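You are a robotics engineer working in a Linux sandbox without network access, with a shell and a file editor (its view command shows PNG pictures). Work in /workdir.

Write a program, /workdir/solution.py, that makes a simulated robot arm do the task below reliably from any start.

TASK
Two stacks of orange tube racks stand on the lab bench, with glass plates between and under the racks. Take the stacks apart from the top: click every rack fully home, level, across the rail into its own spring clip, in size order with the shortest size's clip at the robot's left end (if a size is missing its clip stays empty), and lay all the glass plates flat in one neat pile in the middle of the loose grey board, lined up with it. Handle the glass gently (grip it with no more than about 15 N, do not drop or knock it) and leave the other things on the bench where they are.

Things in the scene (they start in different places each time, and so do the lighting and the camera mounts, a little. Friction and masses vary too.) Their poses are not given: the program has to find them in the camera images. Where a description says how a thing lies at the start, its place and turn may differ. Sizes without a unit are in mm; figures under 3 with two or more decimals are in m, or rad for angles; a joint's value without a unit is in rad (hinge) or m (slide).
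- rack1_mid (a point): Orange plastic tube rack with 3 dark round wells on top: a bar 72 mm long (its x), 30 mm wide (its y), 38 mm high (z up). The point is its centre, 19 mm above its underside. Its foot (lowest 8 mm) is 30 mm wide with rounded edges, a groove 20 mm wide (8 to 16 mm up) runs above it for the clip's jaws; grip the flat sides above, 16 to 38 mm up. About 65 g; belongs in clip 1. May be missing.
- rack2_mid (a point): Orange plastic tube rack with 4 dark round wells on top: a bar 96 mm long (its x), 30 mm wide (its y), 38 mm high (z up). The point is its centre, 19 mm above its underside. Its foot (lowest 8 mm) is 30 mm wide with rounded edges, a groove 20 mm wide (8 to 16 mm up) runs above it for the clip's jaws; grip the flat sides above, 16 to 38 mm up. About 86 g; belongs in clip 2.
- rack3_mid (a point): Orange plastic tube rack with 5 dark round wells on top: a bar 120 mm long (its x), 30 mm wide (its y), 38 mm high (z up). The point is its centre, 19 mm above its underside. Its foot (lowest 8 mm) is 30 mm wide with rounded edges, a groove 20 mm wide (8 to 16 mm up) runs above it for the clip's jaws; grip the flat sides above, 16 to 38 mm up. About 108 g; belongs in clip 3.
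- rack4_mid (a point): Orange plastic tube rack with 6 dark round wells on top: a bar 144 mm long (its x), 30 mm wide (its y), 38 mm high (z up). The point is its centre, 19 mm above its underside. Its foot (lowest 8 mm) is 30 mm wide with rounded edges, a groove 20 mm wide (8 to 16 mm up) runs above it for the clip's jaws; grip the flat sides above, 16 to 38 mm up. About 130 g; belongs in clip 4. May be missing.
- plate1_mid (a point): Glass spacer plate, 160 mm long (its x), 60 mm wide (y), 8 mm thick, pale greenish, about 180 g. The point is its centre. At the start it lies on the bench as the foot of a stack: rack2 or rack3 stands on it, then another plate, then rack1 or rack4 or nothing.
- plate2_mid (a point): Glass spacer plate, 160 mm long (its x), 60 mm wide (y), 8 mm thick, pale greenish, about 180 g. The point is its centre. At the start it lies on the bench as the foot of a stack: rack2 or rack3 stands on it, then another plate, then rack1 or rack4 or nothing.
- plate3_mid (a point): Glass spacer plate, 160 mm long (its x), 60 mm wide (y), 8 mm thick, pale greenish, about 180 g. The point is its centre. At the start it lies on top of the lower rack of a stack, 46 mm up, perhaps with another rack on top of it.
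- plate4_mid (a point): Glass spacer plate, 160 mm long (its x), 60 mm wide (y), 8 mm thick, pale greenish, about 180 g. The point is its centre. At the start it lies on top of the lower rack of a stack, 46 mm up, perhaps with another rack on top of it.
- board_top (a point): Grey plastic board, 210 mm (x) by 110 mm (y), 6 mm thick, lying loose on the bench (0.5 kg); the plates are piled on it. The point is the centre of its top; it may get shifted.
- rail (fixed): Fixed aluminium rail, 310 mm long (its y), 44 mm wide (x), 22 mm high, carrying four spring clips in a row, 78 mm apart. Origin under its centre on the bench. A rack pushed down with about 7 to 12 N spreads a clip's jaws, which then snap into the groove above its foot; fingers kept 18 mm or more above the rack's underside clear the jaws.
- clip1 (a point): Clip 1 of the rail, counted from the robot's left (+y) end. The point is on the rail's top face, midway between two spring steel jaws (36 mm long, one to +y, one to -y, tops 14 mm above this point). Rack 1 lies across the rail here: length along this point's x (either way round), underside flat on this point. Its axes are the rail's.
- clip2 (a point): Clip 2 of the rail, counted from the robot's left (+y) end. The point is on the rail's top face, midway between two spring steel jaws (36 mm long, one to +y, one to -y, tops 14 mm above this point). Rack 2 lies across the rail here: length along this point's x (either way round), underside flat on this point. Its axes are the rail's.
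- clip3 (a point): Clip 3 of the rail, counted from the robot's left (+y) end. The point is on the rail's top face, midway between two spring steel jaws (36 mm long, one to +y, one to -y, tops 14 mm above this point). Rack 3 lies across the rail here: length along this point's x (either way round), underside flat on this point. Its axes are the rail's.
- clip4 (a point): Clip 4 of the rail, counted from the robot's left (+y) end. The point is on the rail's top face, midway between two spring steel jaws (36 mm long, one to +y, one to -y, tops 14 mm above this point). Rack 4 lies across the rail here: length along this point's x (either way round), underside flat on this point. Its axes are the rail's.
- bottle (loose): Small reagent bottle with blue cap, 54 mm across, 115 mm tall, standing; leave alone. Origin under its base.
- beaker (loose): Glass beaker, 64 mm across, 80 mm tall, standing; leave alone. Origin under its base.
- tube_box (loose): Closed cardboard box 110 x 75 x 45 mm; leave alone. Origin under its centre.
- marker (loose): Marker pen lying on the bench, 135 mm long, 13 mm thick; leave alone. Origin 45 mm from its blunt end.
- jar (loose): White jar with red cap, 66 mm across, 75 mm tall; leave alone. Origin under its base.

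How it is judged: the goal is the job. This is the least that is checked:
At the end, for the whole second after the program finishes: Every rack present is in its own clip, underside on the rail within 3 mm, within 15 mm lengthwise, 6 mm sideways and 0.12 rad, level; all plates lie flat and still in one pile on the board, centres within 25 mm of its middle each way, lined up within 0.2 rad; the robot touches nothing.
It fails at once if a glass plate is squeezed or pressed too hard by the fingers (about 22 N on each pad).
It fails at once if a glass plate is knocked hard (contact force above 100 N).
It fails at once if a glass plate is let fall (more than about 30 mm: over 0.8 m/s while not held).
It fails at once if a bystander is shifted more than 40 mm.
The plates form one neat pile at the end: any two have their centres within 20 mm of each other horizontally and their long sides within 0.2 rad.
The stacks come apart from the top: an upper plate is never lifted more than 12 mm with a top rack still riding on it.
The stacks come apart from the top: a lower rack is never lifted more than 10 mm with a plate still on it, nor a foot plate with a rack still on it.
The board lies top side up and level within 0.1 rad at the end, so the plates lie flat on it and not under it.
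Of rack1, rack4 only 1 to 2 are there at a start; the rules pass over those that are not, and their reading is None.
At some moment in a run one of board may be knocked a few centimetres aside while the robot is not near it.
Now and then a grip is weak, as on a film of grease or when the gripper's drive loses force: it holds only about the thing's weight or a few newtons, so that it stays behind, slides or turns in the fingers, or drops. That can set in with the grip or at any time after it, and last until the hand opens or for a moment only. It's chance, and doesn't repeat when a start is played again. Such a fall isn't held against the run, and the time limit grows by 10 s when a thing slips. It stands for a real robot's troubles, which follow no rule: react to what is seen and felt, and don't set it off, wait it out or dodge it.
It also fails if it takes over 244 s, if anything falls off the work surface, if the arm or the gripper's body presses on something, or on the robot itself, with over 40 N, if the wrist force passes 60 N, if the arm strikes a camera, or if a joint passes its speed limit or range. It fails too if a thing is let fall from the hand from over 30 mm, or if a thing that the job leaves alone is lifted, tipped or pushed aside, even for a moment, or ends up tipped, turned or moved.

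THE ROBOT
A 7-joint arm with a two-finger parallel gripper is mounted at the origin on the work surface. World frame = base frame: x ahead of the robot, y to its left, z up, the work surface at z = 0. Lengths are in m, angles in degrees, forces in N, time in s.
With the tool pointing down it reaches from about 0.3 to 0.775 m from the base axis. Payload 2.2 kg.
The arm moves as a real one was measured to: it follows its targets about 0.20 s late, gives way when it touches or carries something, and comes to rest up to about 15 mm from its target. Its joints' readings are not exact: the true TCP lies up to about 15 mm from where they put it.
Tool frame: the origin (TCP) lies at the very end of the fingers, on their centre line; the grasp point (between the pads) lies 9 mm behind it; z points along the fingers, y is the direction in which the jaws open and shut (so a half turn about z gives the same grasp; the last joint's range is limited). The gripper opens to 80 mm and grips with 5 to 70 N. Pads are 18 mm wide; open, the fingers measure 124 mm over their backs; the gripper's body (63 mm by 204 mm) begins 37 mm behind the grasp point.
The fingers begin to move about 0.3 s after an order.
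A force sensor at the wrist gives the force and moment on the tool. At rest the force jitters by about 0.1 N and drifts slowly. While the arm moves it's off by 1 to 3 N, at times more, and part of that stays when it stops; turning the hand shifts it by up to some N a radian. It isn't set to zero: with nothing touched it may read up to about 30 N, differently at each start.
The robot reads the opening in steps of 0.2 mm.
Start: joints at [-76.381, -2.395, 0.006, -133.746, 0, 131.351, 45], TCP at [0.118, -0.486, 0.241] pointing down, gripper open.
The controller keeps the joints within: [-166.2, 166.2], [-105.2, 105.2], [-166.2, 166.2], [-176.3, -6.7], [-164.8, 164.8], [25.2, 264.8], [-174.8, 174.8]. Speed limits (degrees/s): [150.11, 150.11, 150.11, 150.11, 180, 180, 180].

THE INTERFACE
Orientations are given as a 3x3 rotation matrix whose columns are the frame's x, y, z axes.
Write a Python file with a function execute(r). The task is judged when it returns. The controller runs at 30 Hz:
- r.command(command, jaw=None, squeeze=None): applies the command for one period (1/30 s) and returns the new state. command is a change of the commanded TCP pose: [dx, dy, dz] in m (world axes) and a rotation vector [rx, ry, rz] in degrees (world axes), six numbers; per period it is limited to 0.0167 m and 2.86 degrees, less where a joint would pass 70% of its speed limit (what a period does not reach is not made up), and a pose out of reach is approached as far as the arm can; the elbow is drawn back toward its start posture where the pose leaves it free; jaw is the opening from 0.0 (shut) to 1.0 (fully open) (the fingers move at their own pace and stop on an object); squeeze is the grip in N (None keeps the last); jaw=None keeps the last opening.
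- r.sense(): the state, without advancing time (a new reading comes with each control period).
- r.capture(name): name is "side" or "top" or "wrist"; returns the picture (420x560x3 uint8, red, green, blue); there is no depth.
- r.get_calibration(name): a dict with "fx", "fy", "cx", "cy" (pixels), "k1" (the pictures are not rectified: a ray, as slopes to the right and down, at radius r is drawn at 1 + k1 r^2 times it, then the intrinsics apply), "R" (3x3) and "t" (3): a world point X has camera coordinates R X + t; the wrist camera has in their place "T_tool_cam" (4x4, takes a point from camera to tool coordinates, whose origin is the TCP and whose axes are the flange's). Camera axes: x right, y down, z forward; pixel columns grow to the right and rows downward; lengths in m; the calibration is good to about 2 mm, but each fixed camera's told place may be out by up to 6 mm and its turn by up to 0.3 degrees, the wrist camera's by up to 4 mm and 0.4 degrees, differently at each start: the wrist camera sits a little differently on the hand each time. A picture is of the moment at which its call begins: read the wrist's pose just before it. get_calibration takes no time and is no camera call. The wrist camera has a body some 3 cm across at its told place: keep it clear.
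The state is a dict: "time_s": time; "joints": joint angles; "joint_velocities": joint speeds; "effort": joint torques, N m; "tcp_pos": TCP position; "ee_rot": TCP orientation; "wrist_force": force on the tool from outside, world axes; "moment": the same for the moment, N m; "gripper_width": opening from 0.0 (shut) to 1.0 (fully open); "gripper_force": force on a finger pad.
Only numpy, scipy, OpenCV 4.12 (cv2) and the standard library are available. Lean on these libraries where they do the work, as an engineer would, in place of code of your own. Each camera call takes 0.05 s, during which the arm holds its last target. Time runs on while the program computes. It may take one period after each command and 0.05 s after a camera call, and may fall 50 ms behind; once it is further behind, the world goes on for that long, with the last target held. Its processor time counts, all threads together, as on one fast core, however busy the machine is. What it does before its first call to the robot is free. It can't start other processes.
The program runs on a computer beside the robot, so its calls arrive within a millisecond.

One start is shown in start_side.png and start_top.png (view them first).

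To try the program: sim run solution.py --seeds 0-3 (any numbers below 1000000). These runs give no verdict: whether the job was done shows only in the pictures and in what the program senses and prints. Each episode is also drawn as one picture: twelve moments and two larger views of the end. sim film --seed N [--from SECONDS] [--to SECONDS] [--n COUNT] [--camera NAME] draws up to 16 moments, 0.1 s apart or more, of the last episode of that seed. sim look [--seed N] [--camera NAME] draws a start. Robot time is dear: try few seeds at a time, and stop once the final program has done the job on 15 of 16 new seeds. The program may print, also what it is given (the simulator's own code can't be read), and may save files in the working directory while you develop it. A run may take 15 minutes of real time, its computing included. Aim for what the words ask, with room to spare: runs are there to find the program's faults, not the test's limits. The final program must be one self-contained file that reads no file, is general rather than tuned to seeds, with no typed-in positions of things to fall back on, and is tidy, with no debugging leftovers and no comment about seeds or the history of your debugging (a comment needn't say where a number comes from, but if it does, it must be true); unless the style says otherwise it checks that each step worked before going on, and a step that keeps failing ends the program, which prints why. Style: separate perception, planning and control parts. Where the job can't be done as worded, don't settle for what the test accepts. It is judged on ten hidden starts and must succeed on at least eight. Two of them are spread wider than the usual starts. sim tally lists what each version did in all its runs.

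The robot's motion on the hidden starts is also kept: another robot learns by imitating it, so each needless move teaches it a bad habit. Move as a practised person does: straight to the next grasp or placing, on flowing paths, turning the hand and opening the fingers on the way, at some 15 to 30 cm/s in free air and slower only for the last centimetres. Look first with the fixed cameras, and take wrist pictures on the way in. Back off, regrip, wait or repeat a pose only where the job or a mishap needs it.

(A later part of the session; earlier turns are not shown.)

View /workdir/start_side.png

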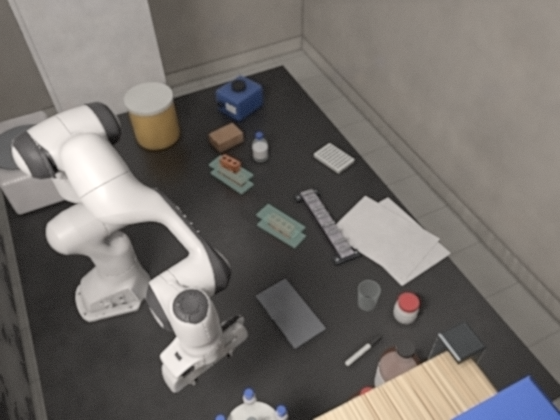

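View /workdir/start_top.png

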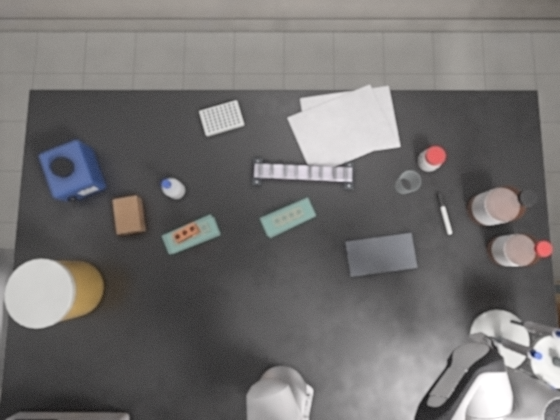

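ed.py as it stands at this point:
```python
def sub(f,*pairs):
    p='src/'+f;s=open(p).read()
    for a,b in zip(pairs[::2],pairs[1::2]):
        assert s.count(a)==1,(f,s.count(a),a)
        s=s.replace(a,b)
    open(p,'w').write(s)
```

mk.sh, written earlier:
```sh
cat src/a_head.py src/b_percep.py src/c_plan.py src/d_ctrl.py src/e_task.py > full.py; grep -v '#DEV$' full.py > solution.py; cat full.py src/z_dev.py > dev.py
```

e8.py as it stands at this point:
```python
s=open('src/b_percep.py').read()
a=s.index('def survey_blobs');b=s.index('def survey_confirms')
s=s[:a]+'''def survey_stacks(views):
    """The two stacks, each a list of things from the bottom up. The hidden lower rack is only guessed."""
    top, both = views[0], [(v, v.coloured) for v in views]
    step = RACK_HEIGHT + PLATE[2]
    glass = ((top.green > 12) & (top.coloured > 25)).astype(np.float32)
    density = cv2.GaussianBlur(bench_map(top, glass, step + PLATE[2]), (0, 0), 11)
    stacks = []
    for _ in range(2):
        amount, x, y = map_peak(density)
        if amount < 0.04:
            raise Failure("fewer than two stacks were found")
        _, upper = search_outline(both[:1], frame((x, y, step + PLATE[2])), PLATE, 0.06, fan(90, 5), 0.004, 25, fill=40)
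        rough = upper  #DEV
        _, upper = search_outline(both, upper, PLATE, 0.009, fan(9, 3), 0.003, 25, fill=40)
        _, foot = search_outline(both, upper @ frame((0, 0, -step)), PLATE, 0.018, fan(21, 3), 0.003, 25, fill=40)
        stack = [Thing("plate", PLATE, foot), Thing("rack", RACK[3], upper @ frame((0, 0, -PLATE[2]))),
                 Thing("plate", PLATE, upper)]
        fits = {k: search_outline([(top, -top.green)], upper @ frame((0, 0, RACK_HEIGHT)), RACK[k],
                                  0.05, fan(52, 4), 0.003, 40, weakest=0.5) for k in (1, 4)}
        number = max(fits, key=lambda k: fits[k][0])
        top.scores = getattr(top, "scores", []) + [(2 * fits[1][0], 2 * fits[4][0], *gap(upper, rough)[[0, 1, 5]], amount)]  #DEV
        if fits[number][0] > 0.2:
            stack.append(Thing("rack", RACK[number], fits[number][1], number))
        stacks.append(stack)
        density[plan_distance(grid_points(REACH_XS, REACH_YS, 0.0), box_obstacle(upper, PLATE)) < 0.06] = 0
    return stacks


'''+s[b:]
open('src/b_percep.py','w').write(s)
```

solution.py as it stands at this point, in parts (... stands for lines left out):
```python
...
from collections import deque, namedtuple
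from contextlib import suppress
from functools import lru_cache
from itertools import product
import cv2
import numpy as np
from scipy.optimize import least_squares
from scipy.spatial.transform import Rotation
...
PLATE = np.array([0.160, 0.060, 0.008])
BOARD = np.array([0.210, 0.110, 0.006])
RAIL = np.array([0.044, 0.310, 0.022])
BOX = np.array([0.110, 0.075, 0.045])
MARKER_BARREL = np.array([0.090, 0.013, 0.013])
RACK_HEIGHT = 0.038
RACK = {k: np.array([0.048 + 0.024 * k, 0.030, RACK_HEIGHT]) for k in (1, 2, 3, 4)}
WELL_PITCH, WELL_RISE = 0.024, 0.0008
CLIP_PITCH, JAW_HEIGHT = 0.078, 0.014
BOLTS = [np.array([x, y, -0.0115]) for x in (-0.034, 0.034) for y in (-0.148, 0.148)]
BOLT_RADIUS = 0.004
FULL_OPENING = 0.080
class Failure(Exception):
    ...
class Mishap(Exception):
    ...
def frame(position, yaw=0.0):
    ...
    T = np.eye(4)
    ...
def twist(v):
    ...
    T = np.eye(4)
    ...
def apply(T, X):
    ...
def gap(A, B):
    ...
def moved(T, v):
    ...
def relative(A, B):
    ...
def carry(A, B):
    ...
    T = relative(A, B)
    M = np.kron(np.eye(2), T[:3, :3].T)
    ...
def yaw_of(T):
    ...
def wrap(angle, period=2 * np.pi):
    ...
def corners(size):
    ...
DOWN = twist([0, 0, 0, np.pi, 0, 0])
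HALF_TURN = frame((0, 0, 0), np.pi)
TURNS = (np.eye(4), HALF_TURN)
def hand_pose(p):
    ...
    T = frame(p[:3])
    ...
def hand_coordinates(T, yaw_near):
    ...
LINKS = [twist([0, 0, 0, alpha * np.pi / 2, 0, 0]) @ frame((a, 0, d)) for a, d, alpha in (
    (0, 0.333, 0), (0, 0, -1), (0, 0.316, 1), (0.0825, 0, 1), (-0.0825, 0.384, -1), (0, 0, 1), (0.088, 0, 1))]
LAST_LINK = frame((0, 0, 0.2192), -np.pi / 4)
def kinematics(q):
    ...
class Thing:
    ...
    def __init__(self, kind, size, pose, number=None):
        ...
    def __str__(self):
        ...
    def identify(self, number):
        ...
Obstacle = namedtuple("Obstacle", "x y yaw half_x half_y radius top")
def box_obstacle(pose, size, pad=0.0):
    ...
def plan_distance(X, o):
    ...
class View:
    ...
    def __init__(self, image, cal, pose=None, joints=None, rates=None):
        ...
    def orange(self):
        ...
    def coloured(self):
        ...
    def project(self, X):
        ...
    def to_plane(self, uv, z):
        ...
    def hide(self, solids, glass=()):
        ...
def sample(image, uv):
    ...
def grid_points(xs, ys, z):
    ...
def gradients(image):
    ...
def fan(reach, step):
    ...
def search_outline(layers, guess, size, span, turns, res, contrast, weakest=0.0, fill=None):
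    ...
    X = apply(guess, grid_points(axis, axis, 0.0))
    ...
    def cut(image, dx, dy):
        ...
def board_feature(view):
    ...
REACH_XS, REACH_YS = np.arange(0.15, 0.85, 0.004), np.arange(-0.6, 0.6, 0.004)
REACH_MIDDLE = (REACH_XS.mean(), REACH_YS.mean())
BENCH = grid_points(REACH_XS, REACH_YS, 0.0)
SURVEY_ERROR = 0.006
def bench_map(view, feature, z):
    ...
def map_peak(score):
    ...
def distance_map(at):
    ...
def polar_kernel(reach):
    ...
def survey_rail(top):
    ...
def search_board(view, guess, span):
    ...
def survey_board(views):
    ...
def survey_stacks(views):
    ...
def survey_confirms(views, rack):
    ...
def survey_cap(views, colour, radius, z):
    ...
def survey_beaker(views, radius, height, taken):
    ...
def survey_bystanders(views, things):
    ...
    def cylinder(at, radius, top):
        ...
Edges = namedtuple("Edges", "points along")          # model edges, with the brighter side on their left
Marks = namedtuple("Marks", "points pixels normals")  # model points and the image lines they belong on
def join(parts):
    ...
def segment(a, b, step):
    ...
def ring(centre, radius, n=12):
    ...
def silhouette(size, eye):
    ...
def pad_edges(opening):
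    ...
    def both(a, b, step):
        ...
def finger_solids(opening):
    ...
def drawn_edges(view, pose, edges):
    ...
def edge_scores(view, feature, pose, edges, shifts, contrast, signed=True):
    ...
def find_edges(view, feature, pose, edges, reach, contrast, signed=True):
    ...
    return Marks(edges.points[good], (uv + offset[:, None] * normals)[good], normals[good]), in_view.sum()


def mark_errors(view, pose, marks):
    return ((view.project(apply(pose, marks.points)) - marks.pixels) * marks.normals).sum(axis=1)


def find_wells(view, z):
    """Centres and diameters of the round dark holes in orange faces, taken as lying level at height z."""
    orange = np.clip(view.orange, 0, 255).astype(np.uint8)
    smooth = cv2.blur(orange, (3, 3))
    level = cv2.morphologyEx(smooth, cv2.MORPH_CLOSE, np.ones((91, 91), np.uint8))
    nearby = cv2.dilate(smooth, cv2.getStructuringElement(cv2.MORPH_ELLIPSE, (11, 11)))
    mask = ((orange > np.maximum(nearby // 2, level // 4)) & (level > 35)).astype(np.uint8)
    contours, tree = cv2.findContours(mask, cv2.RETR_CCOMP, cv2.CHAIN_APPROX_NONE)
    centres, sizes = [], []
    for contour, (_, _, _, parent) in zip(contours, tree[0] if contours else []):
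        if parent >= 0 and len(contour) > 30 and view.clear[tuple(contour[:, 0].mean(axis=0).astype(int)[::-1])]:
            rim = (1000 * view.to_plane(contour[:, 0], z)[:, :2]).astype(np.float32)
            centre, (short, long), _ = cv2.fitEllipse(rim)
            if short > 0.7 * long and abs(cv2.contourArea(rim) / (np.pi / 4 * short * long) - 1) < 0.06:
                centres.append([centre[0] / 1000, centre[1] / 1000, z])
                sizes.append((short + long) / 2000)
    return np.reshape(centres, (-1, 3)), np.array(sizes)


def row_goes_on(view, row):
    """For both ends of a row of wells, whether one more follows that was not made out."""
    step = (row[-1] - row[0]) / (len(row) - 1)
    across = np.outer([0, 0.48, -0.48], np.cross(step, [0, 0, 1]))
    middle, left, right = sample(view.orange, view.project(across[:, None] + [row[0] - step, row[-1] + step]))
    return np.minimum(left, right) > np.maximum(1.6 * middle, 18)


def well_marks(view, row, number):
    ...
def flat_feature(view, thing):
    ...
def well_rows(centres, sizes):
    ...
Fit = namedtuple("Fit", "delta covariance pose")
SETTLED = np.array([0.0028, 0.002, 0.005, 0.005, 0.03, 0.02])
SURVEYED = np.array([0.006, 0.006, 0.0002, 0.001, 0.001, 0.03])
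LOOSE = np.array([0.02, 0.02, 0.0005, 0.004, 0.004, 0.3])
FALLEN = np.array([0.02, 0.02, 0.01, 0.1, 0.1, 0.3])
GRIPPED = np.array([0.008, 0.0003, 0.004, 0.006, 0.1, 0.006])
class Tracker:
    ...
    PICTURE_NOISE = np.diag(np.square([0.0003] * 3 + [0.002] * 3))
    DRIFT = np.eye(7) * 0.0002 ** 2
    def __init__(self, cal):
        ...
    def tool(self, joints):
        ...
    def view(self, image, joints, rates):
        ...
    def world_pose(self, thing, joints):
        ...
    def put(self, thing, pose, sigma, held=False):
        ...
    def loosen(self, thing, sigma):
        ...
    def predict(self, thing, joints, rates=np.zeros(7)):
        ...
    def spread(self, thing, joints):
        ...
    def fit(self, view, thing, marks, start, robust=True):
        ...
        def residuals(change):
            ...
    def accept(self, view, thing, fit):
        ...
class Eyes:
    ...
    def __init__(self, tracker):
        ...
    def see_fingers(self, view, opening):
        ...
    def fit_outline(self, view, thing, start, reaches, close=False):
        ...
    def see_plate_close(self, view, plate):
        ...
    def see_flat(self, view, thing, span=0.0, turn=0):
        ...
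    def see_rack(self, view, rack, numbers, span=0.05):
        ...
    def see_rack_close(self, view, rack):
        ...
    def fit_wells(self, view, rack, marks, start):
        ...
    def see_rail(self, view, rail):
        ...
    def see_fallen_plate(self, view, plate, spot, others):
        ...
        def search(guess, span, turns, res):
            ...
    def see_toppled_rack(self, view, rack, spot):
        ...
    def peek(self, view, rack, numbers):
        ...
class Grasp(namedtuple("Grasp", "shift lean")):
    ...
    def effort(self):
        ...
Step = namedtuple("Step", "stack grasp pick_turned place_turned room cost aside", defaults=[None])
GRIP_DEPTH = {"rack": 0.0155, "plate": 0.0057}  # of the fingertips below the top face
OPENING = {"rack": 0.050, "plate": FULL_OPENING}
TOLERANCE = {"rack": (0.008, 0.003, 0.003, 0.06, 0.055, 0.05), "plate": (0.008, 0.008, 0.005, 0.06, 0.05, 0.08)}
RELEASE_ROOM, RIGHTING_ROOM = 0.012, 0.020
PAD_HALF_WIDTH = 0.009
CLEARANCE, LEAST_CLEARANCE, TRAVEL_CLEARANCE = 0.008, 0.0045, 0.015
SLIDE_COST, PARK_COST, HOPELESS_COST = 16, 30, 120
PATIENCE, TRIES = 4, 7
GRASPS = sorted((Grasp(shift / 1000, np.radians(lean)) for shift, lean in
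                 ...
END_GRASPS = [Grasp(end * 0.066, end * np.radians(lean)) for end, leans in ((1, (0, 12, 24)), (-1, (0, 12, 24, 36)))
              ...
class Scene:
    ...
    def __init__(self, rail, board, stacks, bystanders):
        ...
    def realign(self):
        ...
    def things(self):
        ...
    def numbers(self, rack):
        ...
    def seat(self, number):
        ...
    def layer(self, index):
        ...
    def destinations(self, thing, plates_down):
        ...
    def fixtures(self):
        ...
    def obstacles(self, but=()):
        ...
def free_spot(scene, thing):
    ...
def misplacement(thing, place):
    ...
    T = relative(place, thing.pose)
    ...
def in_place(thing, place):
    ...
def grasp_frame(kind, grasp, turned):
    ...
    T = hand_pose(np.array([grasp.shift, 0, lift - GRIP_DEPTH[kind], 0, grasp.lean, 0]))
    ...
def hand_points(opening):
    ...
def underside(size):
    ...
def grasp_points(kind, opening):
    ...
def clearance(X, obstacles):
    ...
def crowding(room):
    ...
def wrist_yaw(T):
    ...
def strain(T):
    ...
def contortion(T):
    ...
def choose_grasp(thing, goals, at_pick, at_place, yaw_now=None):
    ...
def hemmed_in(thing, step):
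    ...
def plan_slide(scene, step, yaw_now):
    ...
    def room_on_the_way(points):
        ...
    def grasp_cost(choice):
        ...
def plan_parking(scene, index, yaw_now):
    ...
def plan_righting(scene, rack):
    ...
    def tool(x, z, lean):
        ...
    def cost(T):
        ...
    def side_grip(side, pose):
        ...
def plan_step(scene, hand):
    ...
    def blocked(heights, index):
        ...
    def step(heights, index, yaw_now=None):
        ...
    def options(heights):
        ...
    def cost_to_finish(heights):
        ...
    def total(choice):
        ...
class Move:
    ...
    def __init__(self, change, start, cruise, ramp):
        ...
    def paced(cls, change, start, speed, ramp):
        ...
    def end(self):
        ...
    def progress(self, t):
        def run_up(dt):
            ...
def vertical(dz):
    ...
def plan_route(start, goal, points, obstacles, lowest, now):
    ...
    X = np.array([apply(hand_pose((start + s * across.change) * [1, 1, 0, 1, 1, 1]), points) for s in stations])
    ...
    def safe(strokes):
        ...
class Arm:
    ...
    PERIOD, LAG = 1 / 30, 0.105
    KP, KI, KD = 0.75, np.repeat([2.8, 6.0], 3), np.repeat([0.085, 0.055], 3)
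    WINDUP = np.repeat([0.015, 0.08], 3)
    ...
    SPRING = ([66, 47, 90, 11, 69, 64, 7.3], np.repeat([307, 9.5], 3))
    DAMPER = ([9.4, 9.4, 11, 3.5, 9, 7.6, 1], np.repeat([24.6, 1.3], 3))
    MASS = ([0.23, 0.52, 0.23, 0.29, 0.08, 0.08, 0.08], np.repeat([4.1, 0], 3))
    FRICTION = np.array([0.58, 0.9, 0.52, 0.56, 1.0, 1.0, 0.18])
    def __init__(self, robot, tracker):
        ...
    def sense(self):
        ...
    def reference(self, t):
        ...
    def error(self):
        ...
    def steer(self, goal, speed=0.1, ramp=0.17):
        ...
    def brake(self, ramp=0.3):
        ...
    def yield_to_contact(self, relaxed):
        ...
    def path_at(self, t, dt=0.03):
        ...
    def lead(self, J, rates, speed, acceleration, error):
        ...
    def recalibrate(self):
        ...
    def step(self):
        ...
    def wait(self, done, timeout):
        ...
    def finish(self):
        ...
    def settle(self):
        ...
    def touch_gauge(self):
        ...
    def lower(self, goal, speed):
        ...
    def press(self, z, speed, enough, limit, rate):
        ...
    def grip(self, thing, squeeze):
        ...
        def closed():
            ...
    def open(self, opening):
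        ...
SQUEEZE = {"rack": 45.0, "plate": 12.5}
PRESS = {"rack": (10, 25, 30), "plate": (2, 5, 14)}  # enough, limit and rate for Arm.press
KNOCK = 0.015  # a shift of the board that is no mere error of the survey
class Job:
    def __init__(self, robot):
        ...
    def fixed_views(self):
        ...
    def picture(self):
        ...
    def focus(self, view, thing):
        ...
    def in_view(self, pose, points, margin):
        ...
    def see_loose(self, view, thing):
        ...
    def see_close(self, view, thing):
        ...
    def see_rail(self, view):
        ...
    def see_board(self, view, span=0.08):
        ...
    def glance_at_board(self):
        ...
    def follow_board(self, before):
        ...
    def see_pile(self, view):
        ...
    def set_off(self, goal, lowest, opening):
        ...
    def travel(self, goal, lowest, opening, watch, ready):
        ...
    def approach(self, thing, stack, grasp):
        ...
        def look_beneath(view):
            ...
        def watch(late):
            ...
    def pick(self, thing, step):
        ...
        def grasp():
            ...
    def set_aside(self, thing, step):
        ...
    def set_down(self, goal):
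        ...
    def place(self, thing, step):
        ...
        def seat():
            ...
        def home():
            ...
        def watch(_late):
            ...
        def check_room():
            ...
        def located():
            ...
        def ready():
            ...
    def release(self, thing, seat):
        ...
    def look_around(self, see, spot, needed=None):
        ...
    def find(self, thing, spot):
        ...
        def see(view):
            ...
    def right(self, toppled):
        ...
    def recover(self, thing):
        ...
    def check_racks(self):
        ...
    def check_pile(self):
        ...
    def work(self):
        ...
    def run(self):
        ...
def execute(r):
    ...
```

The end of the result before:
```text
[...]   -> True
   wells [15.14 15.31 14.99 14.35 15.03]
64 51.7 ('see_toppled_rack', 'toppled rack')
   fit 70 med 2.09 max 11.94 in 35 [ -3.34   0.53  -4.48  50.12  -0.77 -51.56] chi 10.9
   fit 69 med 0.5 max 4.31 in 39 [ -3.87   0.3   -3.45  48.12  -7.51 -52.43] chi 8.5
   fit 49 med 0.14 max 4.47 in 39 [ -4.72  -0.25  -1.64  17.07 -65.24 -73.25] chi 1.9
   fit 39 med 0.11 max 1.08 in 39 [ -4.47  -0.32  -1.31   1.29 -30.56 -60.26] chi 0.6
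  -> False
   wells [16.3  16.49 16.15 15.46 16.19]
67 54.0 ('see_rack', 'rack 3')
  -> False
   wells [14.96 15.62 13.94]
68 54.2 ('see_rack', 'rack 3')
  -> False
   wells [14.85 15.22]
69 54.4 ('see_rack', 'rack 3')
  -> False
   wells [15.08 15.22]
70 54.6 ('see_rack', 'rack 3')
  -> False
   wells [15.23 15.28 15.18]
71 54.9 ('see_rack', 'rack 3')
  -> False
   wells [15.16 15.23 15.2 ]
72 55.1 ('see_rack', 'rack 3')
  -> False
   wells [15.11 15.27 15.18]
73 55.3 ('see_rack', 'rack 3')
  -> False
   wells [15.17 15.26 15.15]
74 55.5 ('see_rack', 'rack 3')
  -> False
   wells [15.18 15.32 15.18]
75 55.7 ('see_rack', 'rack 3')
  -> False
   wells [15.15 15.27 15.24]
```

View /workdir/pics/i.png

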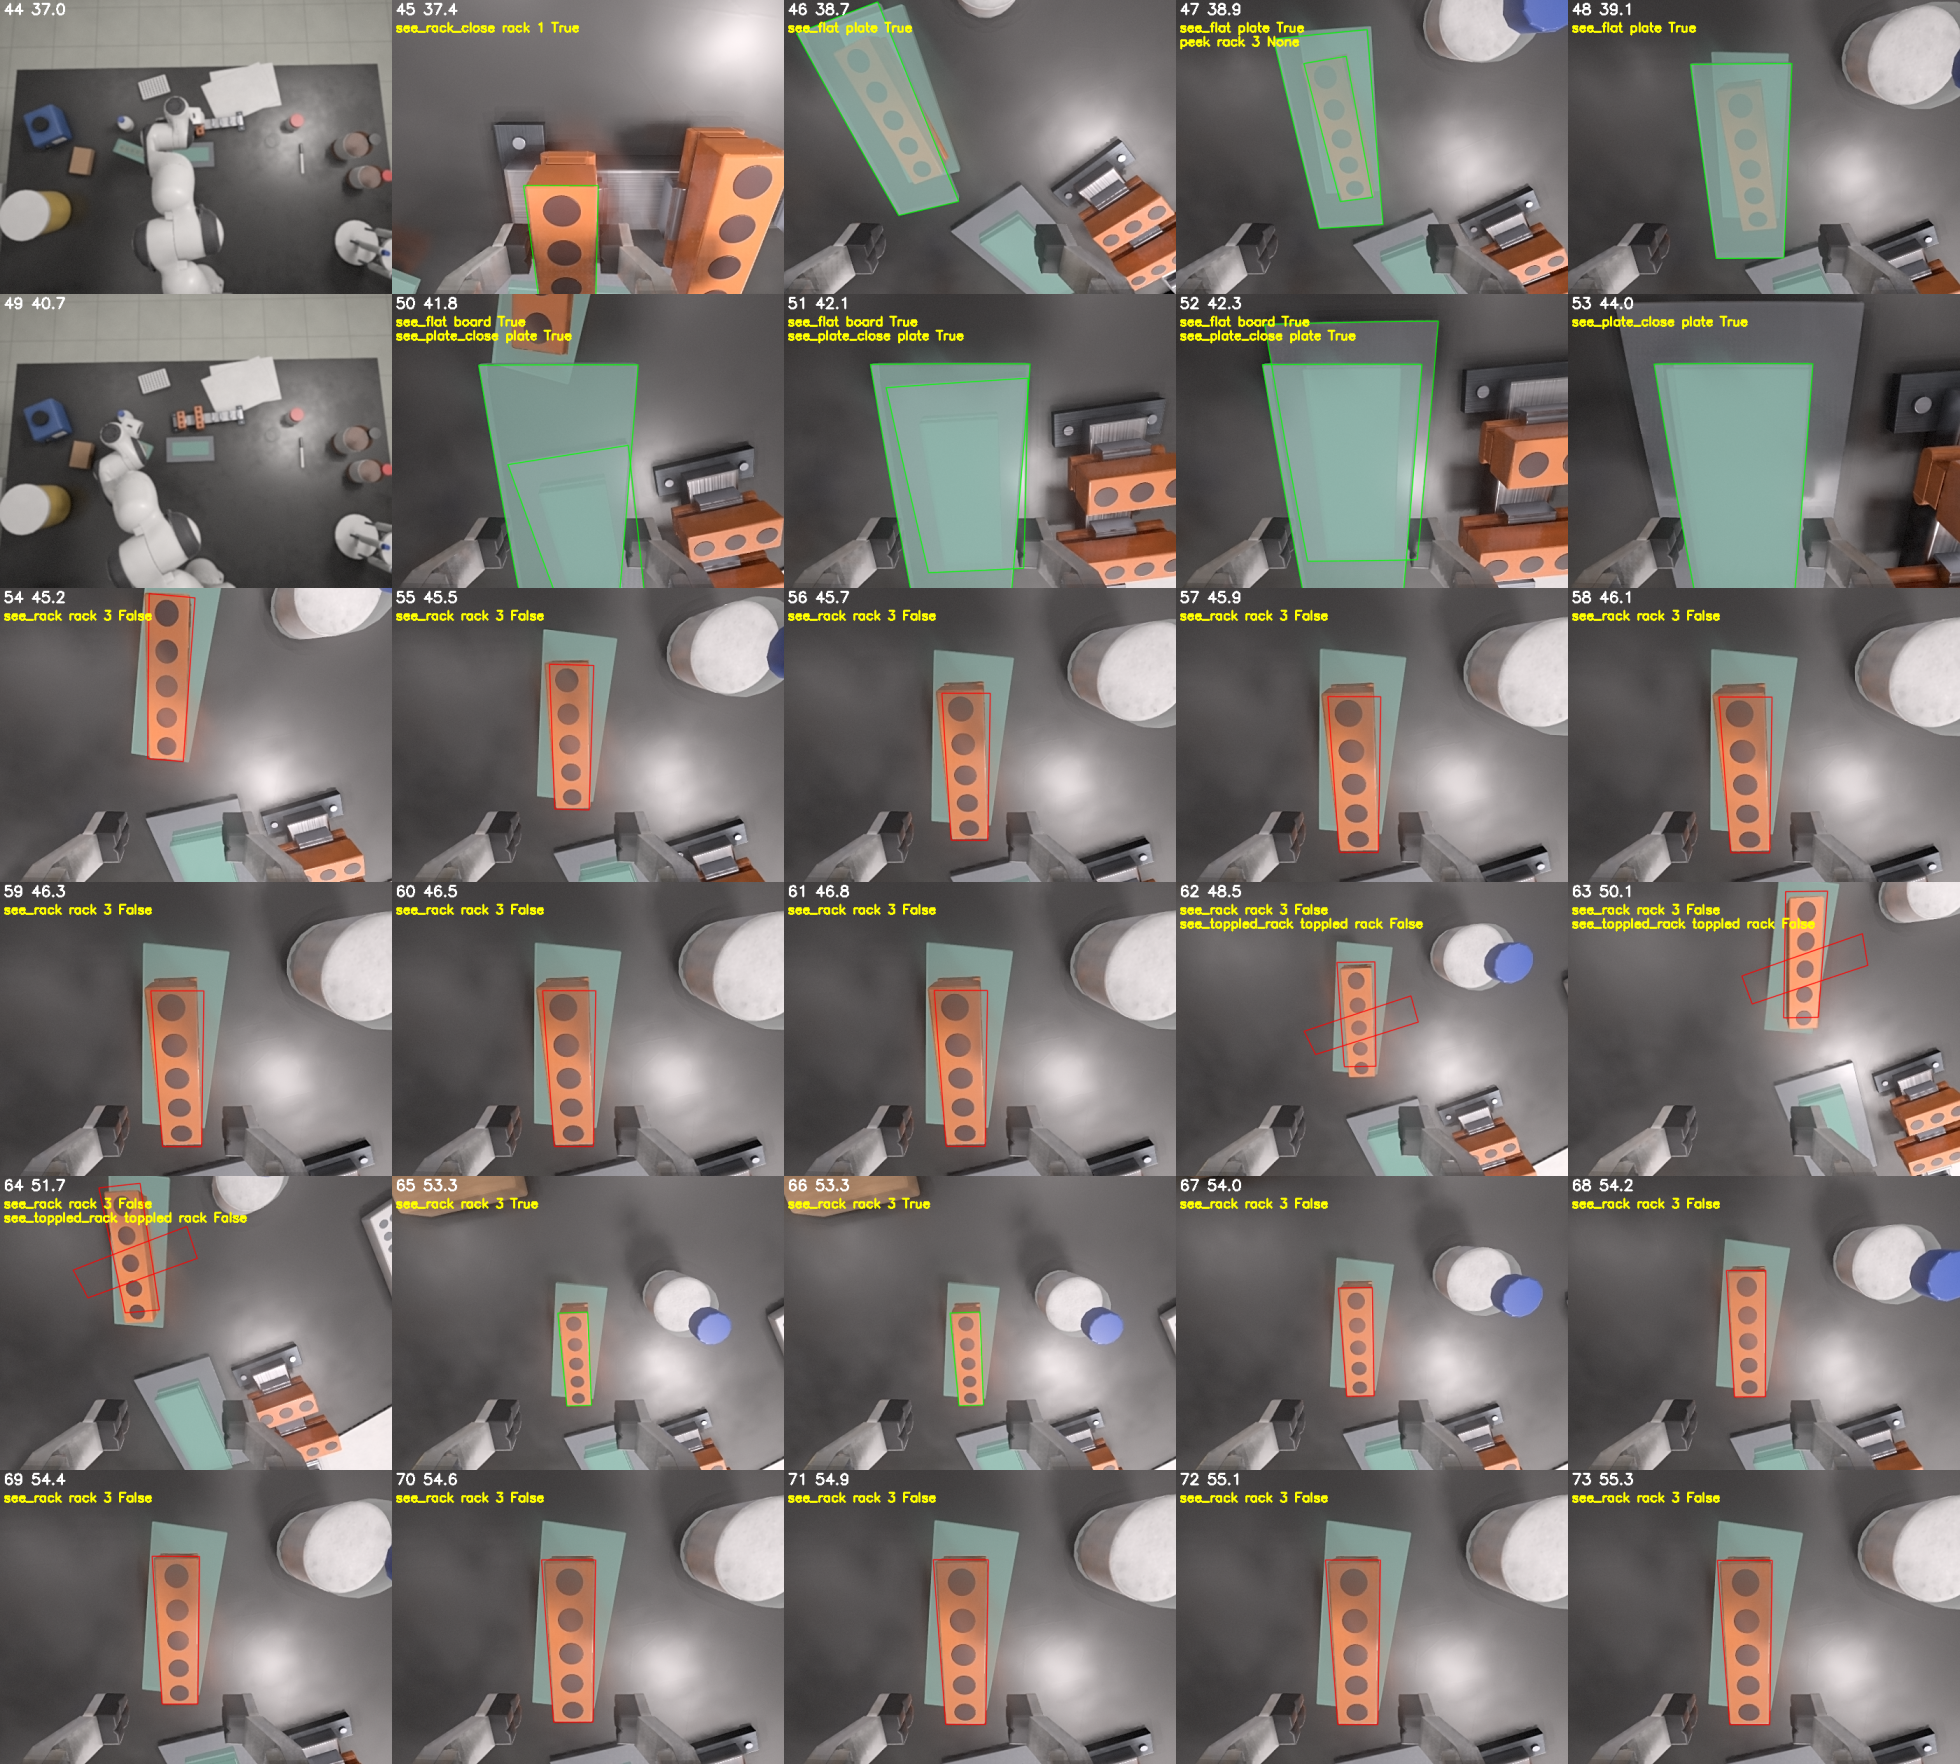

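```bash
cd /workdir && cat t23.py; cat rp.py; python - <<'E'
from rp import *
L=run('301')
out=[]
for e in L['ev']:
    if e[0] in (55,58,62,71) and e[2]=='see_rack':
        ey,v,a=load(L,e)
        orange = np.clip(v.orange, 0, 255).astype(np.uint8)
        smooth = cv2.blur(orange, (3, 3))
        level = cv2.morphologyEx(smooth, cv2.MORPH_CLOSE, np.ones((91, 91), np.uint8))
        nearby = cv2.dilate(smooth, cv2.getStructuringElement(cv2.MORPH_ELLIPSE, (11, 11)))
        mask = ((orange > np.maximum(nearby // 2, level // 4)) & (level > 35)).astype(np.uint8)
        im=L['pics'][e[0]][2]
        out.append(np.vstack([im[:,170:350,::-1],cv2.cvtColor(orange,8)[:,170:350],cv2.cvtColor(mask*255,8)[:,170:350]]))
        if e[0]==58: print(orange[130:390:4,250]); print(im[130:390:8,250].tolist())
cv2.imwrite('pics/d.png',np.hstack(out))
E
```

View /workdir/pics/d.png

```text
from rp import *
for s in sys.argv[1:]:
    L=run(s);n=0;ch=[];P=[]
    for e in L['ev']:
        if 'rack' in e[2]:
            ey,v,a=load(L,e);ok=bool(getattr(ey,e[2])(v,*a));n+=1
            if ok!=e[4]: ch.append((e[0],e[2][4:],ok))
            if ok and e[2]=='see_rack_close' and not a[0].held: P.append((round(e[6][0][1][2,0]*1e3),round(a[0].pose[2,0]*1e3),round(e[6][0][1][2,3]*1e3,1),round(a[0].pose[2,3]*1e3,1)))
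    print(s,n,ch,np.array(P).tolist())
import pickle,sys
from solution import *
np.set_printoptions(suppress=True,linewidth=200,precision=2)
def load(L,e):
    tr0,args,slot,q,pose=pickle.loads(e[11]);tr=Tracker(tr0['cal']);ey=Eyes(tr);vars(tr).update(tr0)
    if isinstance(args[0],dict):
        t=Thing(None,None,None);vars(t).update(args[0]);args[0]=t
        if slot: tr.slots[t]=slot
    v=View(L["pics"][e[0]][2],tr.cal,pose,q,np.radians(L["pics"][e[0]][0]["joint_velocities"]));v.clear=np.unpackbits(e[10]).reshape(420,560).astype(np.float32)
    return ey,v,args
def run(seed):
    L=pickle.load(open(f'data/r{seed}.pkl','rb'));L['pics']=[(a,b,cv2.imdecode(c,1)) for a,b,c in L['pics']];return L
[  0   0  20  36  37  59  79  76  44  30  31  34  36  38  39  41  44  72 100 104 106 103  62  43  41  38  37  36  34  35  83 127 129 126  78  31  28  28  27  27  27  54 116 124 121  79  30  26  25
  25  26  67 116 121 118  75  28  23  23  41 101  91  16   7   5]
[[130, 147, 140], [108, 95, 84], [128, 100, 87], [174, 117, 90], [114, 81, 66], [114, 89, 79], [118, 88, 78], [121, 89, 78], [127, 92, 79], [192, 121, 86], [199, 124, 87], [141, 93, 75], [137, 101, 92], [135, 101, 94], [133, 101, 95], [166, 105, 78], [232, 142, 96], [146, 88, 64], [132, 104, 100], [133, 105, 102], [135, 107, 103], [233, 151, 110], [234, 149, 106], [128, 100, 94], [124, 98, 95], [125, 99, 95], [226, 144, 103], [227, 144, 102], [117, 89, 85], [117, 93, 90], [222, 149, 114], [94, 79, 75], [85, 78, 77]]
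```

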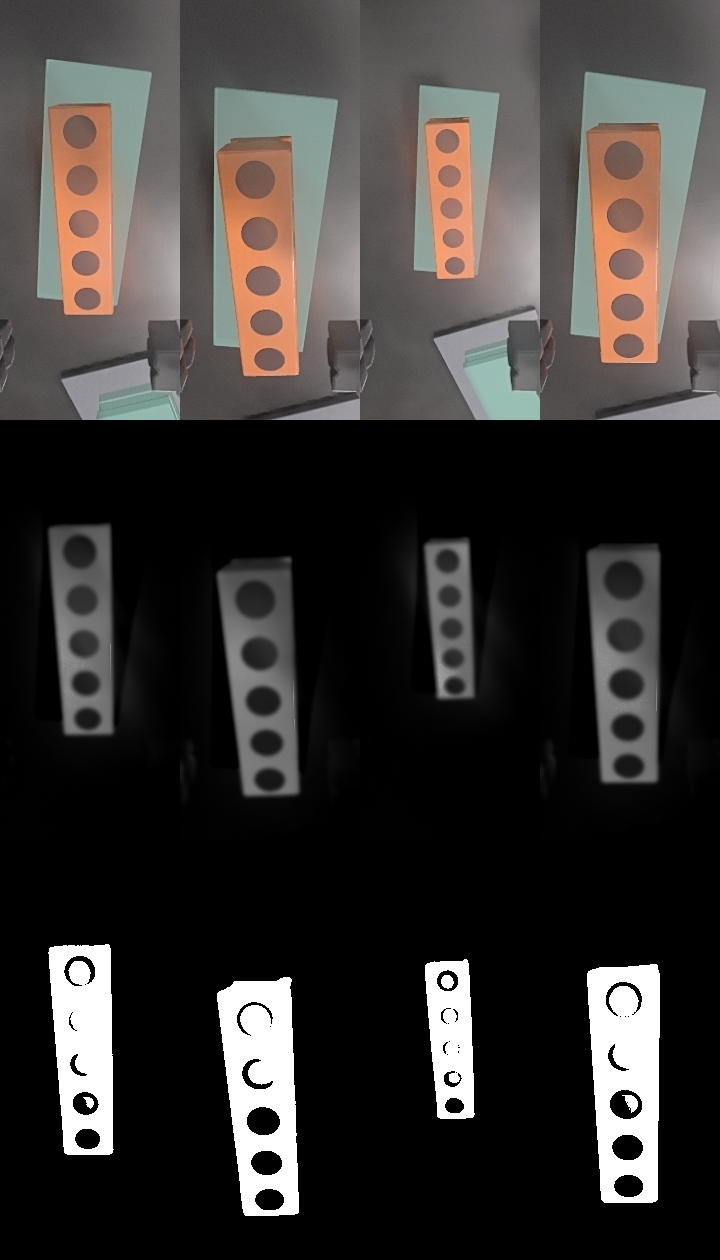

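```bash
cd /workdir && ls data/r*.pkl | tr '\n' ' '; cat > t30.py <<'E'
from rp import *
import solution as S, glob, re
old=S.find_wells
def mk(cap,k=11):
  def new(view, z):
    orange = np.clip(view.orange, 0, 255).astype(np.uint8)
    smooth = cv2.blur(orange, (3, 3))
    level = cv2.morphologyEx(smooth, cv2.MORPH_CLOSE, np.ones((91, 91), np.uint8))
    disc = cv2.getStructuringElement(cv2.MORPH_ELLIPSE, (k, k))
    high, low = cv2.dilate(smooth, disc), cv2.erode(smooth, disc)
    mask = ((orange > np.maximum(np.minimum(high / 2 + low / 2, cap * high), level // 4)) & (level > 35)).astype(np.uint8)
    contours, tree = cv2.findContours(mask, cv2.RETR_CCOMP, cv2.CHAIN_APPROX_NONE)
    centres, sizes = [], []
    for contour, (_, _, _, parent) in zip(contours, tree[0] if contours else []):
        if parent >= 0 and len(contour) > 30 and view.clear[tuple(contour[:, 0].mean(axis=0).astype(int)[::-1])]:
            rim = (1000 * view.to_plane(contour[:, 0], z)[:, :2]).astype(np.float32)
            centre, (short, long), _ = cv2.fitEllipse(rim)
            if short > 0.7 * long and abs(cv2.contourArea(rim) / (np.pi / 4 * short * long) - 1) < 0.06:
                centres.append([centre[0] / 1000, centre[1] / 1000, z])
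                sizes.append((short + long) / 2000)
    return np.reshape(centres, (-1, 3)), np.array(sizes)
  return new
fs=[old,mk(.7),mk(.8),mk(.8,15)]
tot=np.zeros(len(fs)+1,int);D=[]
for f in sorted(glob.glob('data/r[0-9]*.pkl')):
    s=f[6:-4]
    try: L=run(s)
    except Exception as x: print(s,'skip');continue
    n=np.zeros(len(fs)+1,int);lost=[]
    for e in L['ev']:
        if e[2] in('see_rack','see_rack_close') and len(e)>11:
            r=[];P=[]
            try:
              for g in fs:
                S.find_wells=g
                ey,v,a=load(L,e);r.append(bool(getattr(ey,e[2])(v,*a)));P.append((a[0].pose,a[0].number))
            except Exception as x: continue
            n+=[1]+r
            if r[0] and not r[2]: lost.append(e[0])
            if r[0] and r[2]:
                D.append(gap(P[0][0],P[2][0]))
                if P[0][1]!=P[2][1]: print('NUMBER',s,e[0])
    print(s,n,lost);tot+=n
print(tot,np.abs(D).max(0)*1e3,np.std(D,0)*1e3)
E
python t30.py
```

```text
data/r0.pkl data/r1.pkl data/r100.pkl data/r101.pkl data/r102.pkl data/r103.pkl data/r2.pkl data/r220.pkl data/r3.pkl data/r301.pkl data/r33.pkl data/r6.pkl data/r8.pkl data/r903.pkl 0 [53 53 53 53 53] []
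1 [29 28 26 26 27] [54, 55]
100 [32 27 27 27 28] []
101 [8 8 8 8 8] []
102 [31 27 27 27 27] []
103 [34 27 28 28 29] [53]
2 [28 27 27 27 27] []
220 [51 50 50 50 49] []
3 skip
301 [53 14 51 51 51] []
33 [24 21 21 21 21] []
6 [21 21 21 21 21] []
8 [29 27 27 27 27] [54]
903 [8 3 3 3 3] []
[401 333 369 369 371] [ 0.79  1.25  2.3  13.9   8.98  4.26] [0.11 0.09 0.17 1.63 1.94 0.69]
```

```bash
cd /workdir && cat > t31.py <<'E'
from rp import *
out=[]
for s,i in (('1',54),('1',55),('103',53),('8',54),('220',None)):
  L=run(s)
  for e in L['ev']:
    if e[0]==i and 'rack' in e[2]:
        ey,v,a=load(L,e)
        orange = np.clip(v.orange, 0, 255).astype(np.uint8)
        smooth = cv2.blur(orange, (3, 3))
        level = cv2.morphologyEx(smooth, cv2.MORPH_CLOSE, np.ones((91, 91), np.uint8))
        disc = cv2.getStructuringElement(cv2.MORPH_ELLIPSE, (11, 11))
        high, low = cv2.dilate(smooth, disc), cv2.erode(smooth, disc)
        m0 = ((orange > np.maximum(high // 2, level // 4)) & (level > 35)).astype(np.uint8)
        mask = ((orange > np.maximum(np.minimum(high / 2 + low / 2, .75 * high), level // 4)) & (level > 35)).astype(np.uint8)
        im=L['pics'][e[0]][2]
        out.append(np.vstack([x[:,110:450] for x in (im[:,:,::-1],cv2.cvtColor(orange,8),cv2.cvtColor(m0*255,8),cv2.cvtColor(mask*255,8))]));break
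cv2.imwrite('pics/d.png',np.hstack(out))
E
python t31.py
```

View /workdir/pics/d.png

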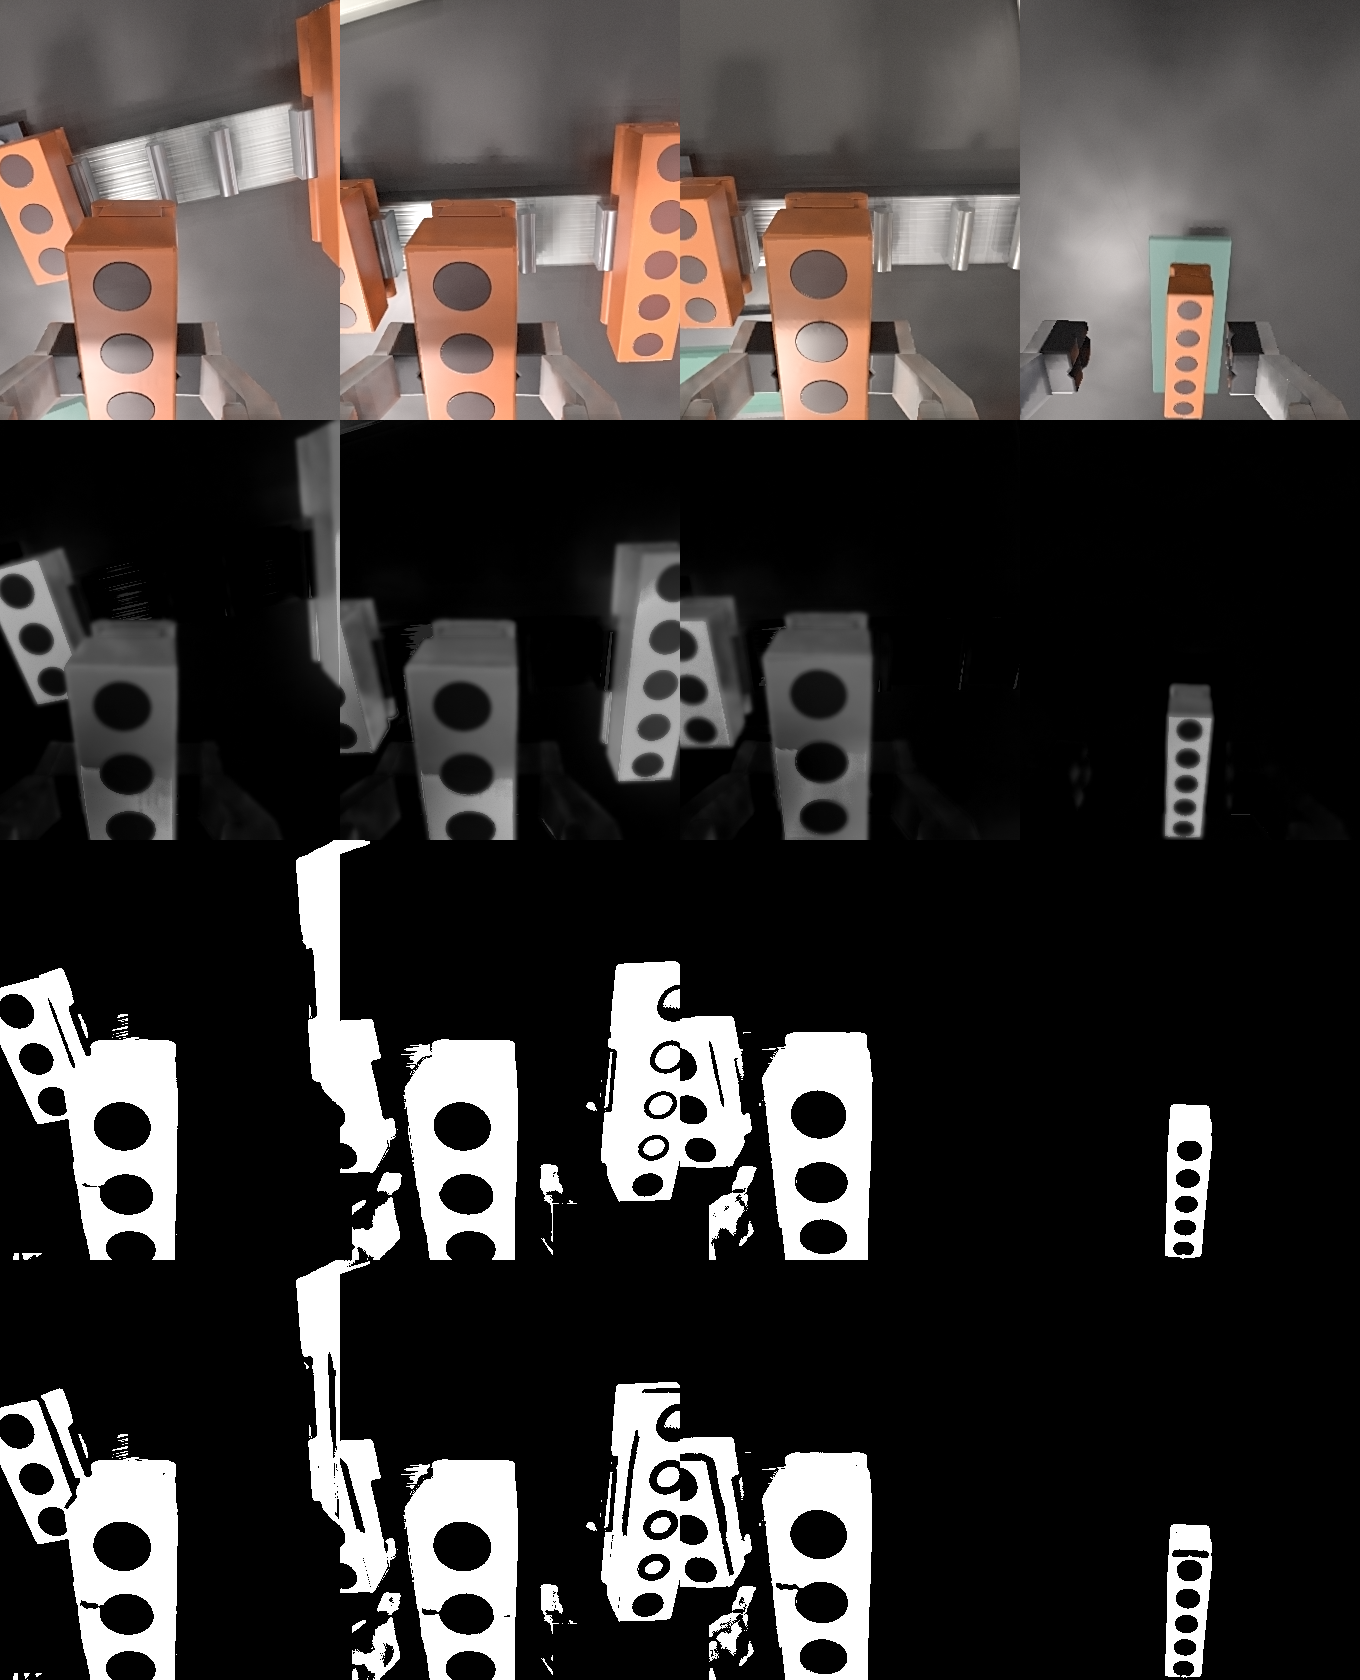

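```bash
cd /workdir && python - <<'E'
s=open('t30.py').read()
a=s.index('def mk(');b=s.index('tot=np')
s=s[:a]+'''def mk(shares):
  def new(view, z):
    orange = np.clip(view.orange, 0, 255).astype(np.uint8)
    smooth = cv2.blur(orange, (3, 3))
    level = cv2.morphologyEx(smooth, cv2.MORPH_CLOSE, np.ones((91, 91), np.uint8))
    nearby = cv2.dilate(smooth, cv2.getStructuringElement(cv2.MORPH_ELLIPSE, (11, 11)))
    wells = []
    for share in shares:
        mask = (orange > np.maximum(cv2.convertScaleAbs(nearby, alpha=share), level // 4)) & (level > 35)
        contours, tree = cv2.findContours(mask.astype(np.uint8), cv2.RETR_CCOMP, cv2.CHAIN_APPROX_NONE)
        for contour, (_, _, _, parent) in zip(contours, tree[0] if contours else []):
            if parent >= 0 and len(contour) > 30 and view.clear[tuple(contour[:, 0].mean(axis=0).astype(int)[::-1])]:
                rim = (1000 * view.to_plane(contour[:, 0], z)[:, :2]).astype(np.float32)
                (x, y), (short, long), _ = cv2.fitEllipse(rim)
                if short > 0.7 * long and abs(cv2.contourArea(rim) / (np.pi / 4 * short * long) - 1) < 0.06 and all(np.hypot(x-w[0],y-w[1])>long/2 for w in wells):
                    wells.append((x,y,1000*z,(short+long)/2))
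    wells=np.reshape(wells,(-1,4))/1000
    return wells[:,:3],wells[:,3]
  return new
fs=[old,mk((.5,.65)),mk((.62,.48,.76)),mk((.5,.63,.76)),mk((.55,.4,.7))]
'''+s[b:]
open('t30.py','w').write(s)
E
python t30.py
```

```text
0 [53 53 53 53 53 53] []
1 [29 28 28 28 28 28] []
100 [32 27 27 28 28 28] []
101 [8 8 8 8 8 8] []
102 [31 27 27 27 27 27] []
103 [34 27 28 29 29 29] []
2 [28 27 27 27 27 27] []
220 [51 50 50 50 50 50] []
3 skip
301 [53 14 51 51 51 51] []
33 [24 21 21 21 21 21] []
6 [21 21 21 21 21 21] []
8 [29 27 28 28 28 28] []
903 [8 3 3 3 3 3] []
[401 333 372 374 374 374] [ 0.74  0.95  1.71 13.35 15.56  4.94] [0.13 0.09 0.18 1.43 2.75 0.86]
```

```bash
cd /workdir && python - <<'E'
from ed import sub
s=open('src/b_percep.py').read()
a=s.index('def find_wells');b=s.index('def row_goes_on')
s=s[:a]+'''def orange_holes(view):
    """Outlines of the holes in orange faces, at several thresholds because shade and flare vary."""
    orange = np.clip(view.orange, 0, 255).astype(np.uint8)
    smooth = cv2.blur(orange, (3, 3))
    level = cv2.morphologyEx(smooth, cv2.MORPH_CLOSE, np.ones((91, 91), np.uint8))
    nearby = cv2.dilate(smooth, cv2.getStructuringElement(cv2.MORPH_ELLIPSE, (11, 11)))
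    for share in (0.5, 0.63, 0.76):
        mask = (orange > np.maximum(cv2.convertScaleAbs(nearby, alpha=share), level // 4)) & (level > 35)
        contours, tree = cv2.findContours(mask.astype(np.uint8), cv2.RETR_CCOMP, cv2.CHAIN_APPROX_NONE)
        for contour, (_, _, _, parent) in zip(contours, tree[0] if contours else []):
            if parent >= 0 and len(contour) > 30 and view.clear[tuple(contour[:, 0].mean(axis=0).astype(int)[::-1])]:
                yield contour[:, 0]


def find_wells(view, z):
    """Centres and diameters of the round holes in orange faces, taken as lying level at height z."""
    centres, sizes = [], []
    for outline in orange_holes(view):
        rim = (1000 * view.to_plane(outline, z)[:, :2]).astype(np.float32)
        (x, y), (short, long), _ = cv2.fitEllipse(rim)
        centre, size = np.array([x / 1000, y / 1000, z]), (short + long) / 2000
        is_round = short > 0.7 * long and abs(cv2.contourArea(rim) / (np.pi / 4 * short * long) - 1) < 0.06
        if is_round and all(np.linalg.norm(centre - known) > size / 2 for known in centres):
            centres.append(centre)
            sizes.append(size)
    return np.reshape(centres, (-1, 3)), np.array(sizes)


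'''+s[b:]
open('src/b_percep.py','w').write(s)
E
sh mk.sh; python t30.py | tail -1;  awk 'length>120{print FNR": "length}' solution.py; md5sum solution.py; sim run solution.py --seeds 304-307; sim tally | tail -1
```

```text
[401 374 372 374 374 374] [ 0.77  0.96  1.72 12.9  15.45  4.58] [0.13 0.09 0.19 1.43 2.76 0.83]
bff18e395c6a08290d2cb0c040f00d4f  solution.py
seed 304: ran (58.85 s, 0.38 s of it while the program computed)
  peaks (forces smoothed over 0.04 s; joint_speed as a share of its limit): {'wrist_N': 16.63, 'joint_speed': 0.6}
  printed:
    Done after 57 s.
seed 305: ran (62.21 s, 0.34 s of it while the program computed)
  peaks (forces smoothed over 0.04 s; joint_speed as a share of its limit): {'wrist_N': 24.19, 'joint_speed': 0.42}
  printed:
    19.9 s: the board has been knocked 21 mm aside
    34.1 s: plate slipped out of the fingers
    Done after 61 s.
seed 306: ran (57.95 s, 0.42 s of it while the program computed)
  peaks (forces smoothed over 0.04 s; joint_speed as a share of its limit): {'wrist_N': 15.29, 'joint_speed': 0.44}
  printed:
    42.3 s: the grip on rack 3 is weak
    Done after 56 s.
seed 307: ran (58.38 s, 0.38 s of it while the program computed)
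  peaks (forces smoothed over 0.04 s; joint_speed as a share of its limit): {'wrist_N': 19.37, 'joint_speed': 0.46}
  printed:
    26.6 s: the grip on plate is weak
    Done after 57 s.
seed 304 drawn, picture: /workdir/pics/film_126_304.png
seed 305 drawn, picture: /workdir/pics/film_126_305.png
seed 306 drawn, picture: /workdir/pics/film_126_306.png
seed 307 drawn, picture: /workdir/pics/film_126_307.png
4 run
version 23, solution.py as it stands: 4 runs, on seeds 304-307; peak wrist force 24 N, highest fall 0 mm, largest shift of a thing to be left alone 0 mm
```

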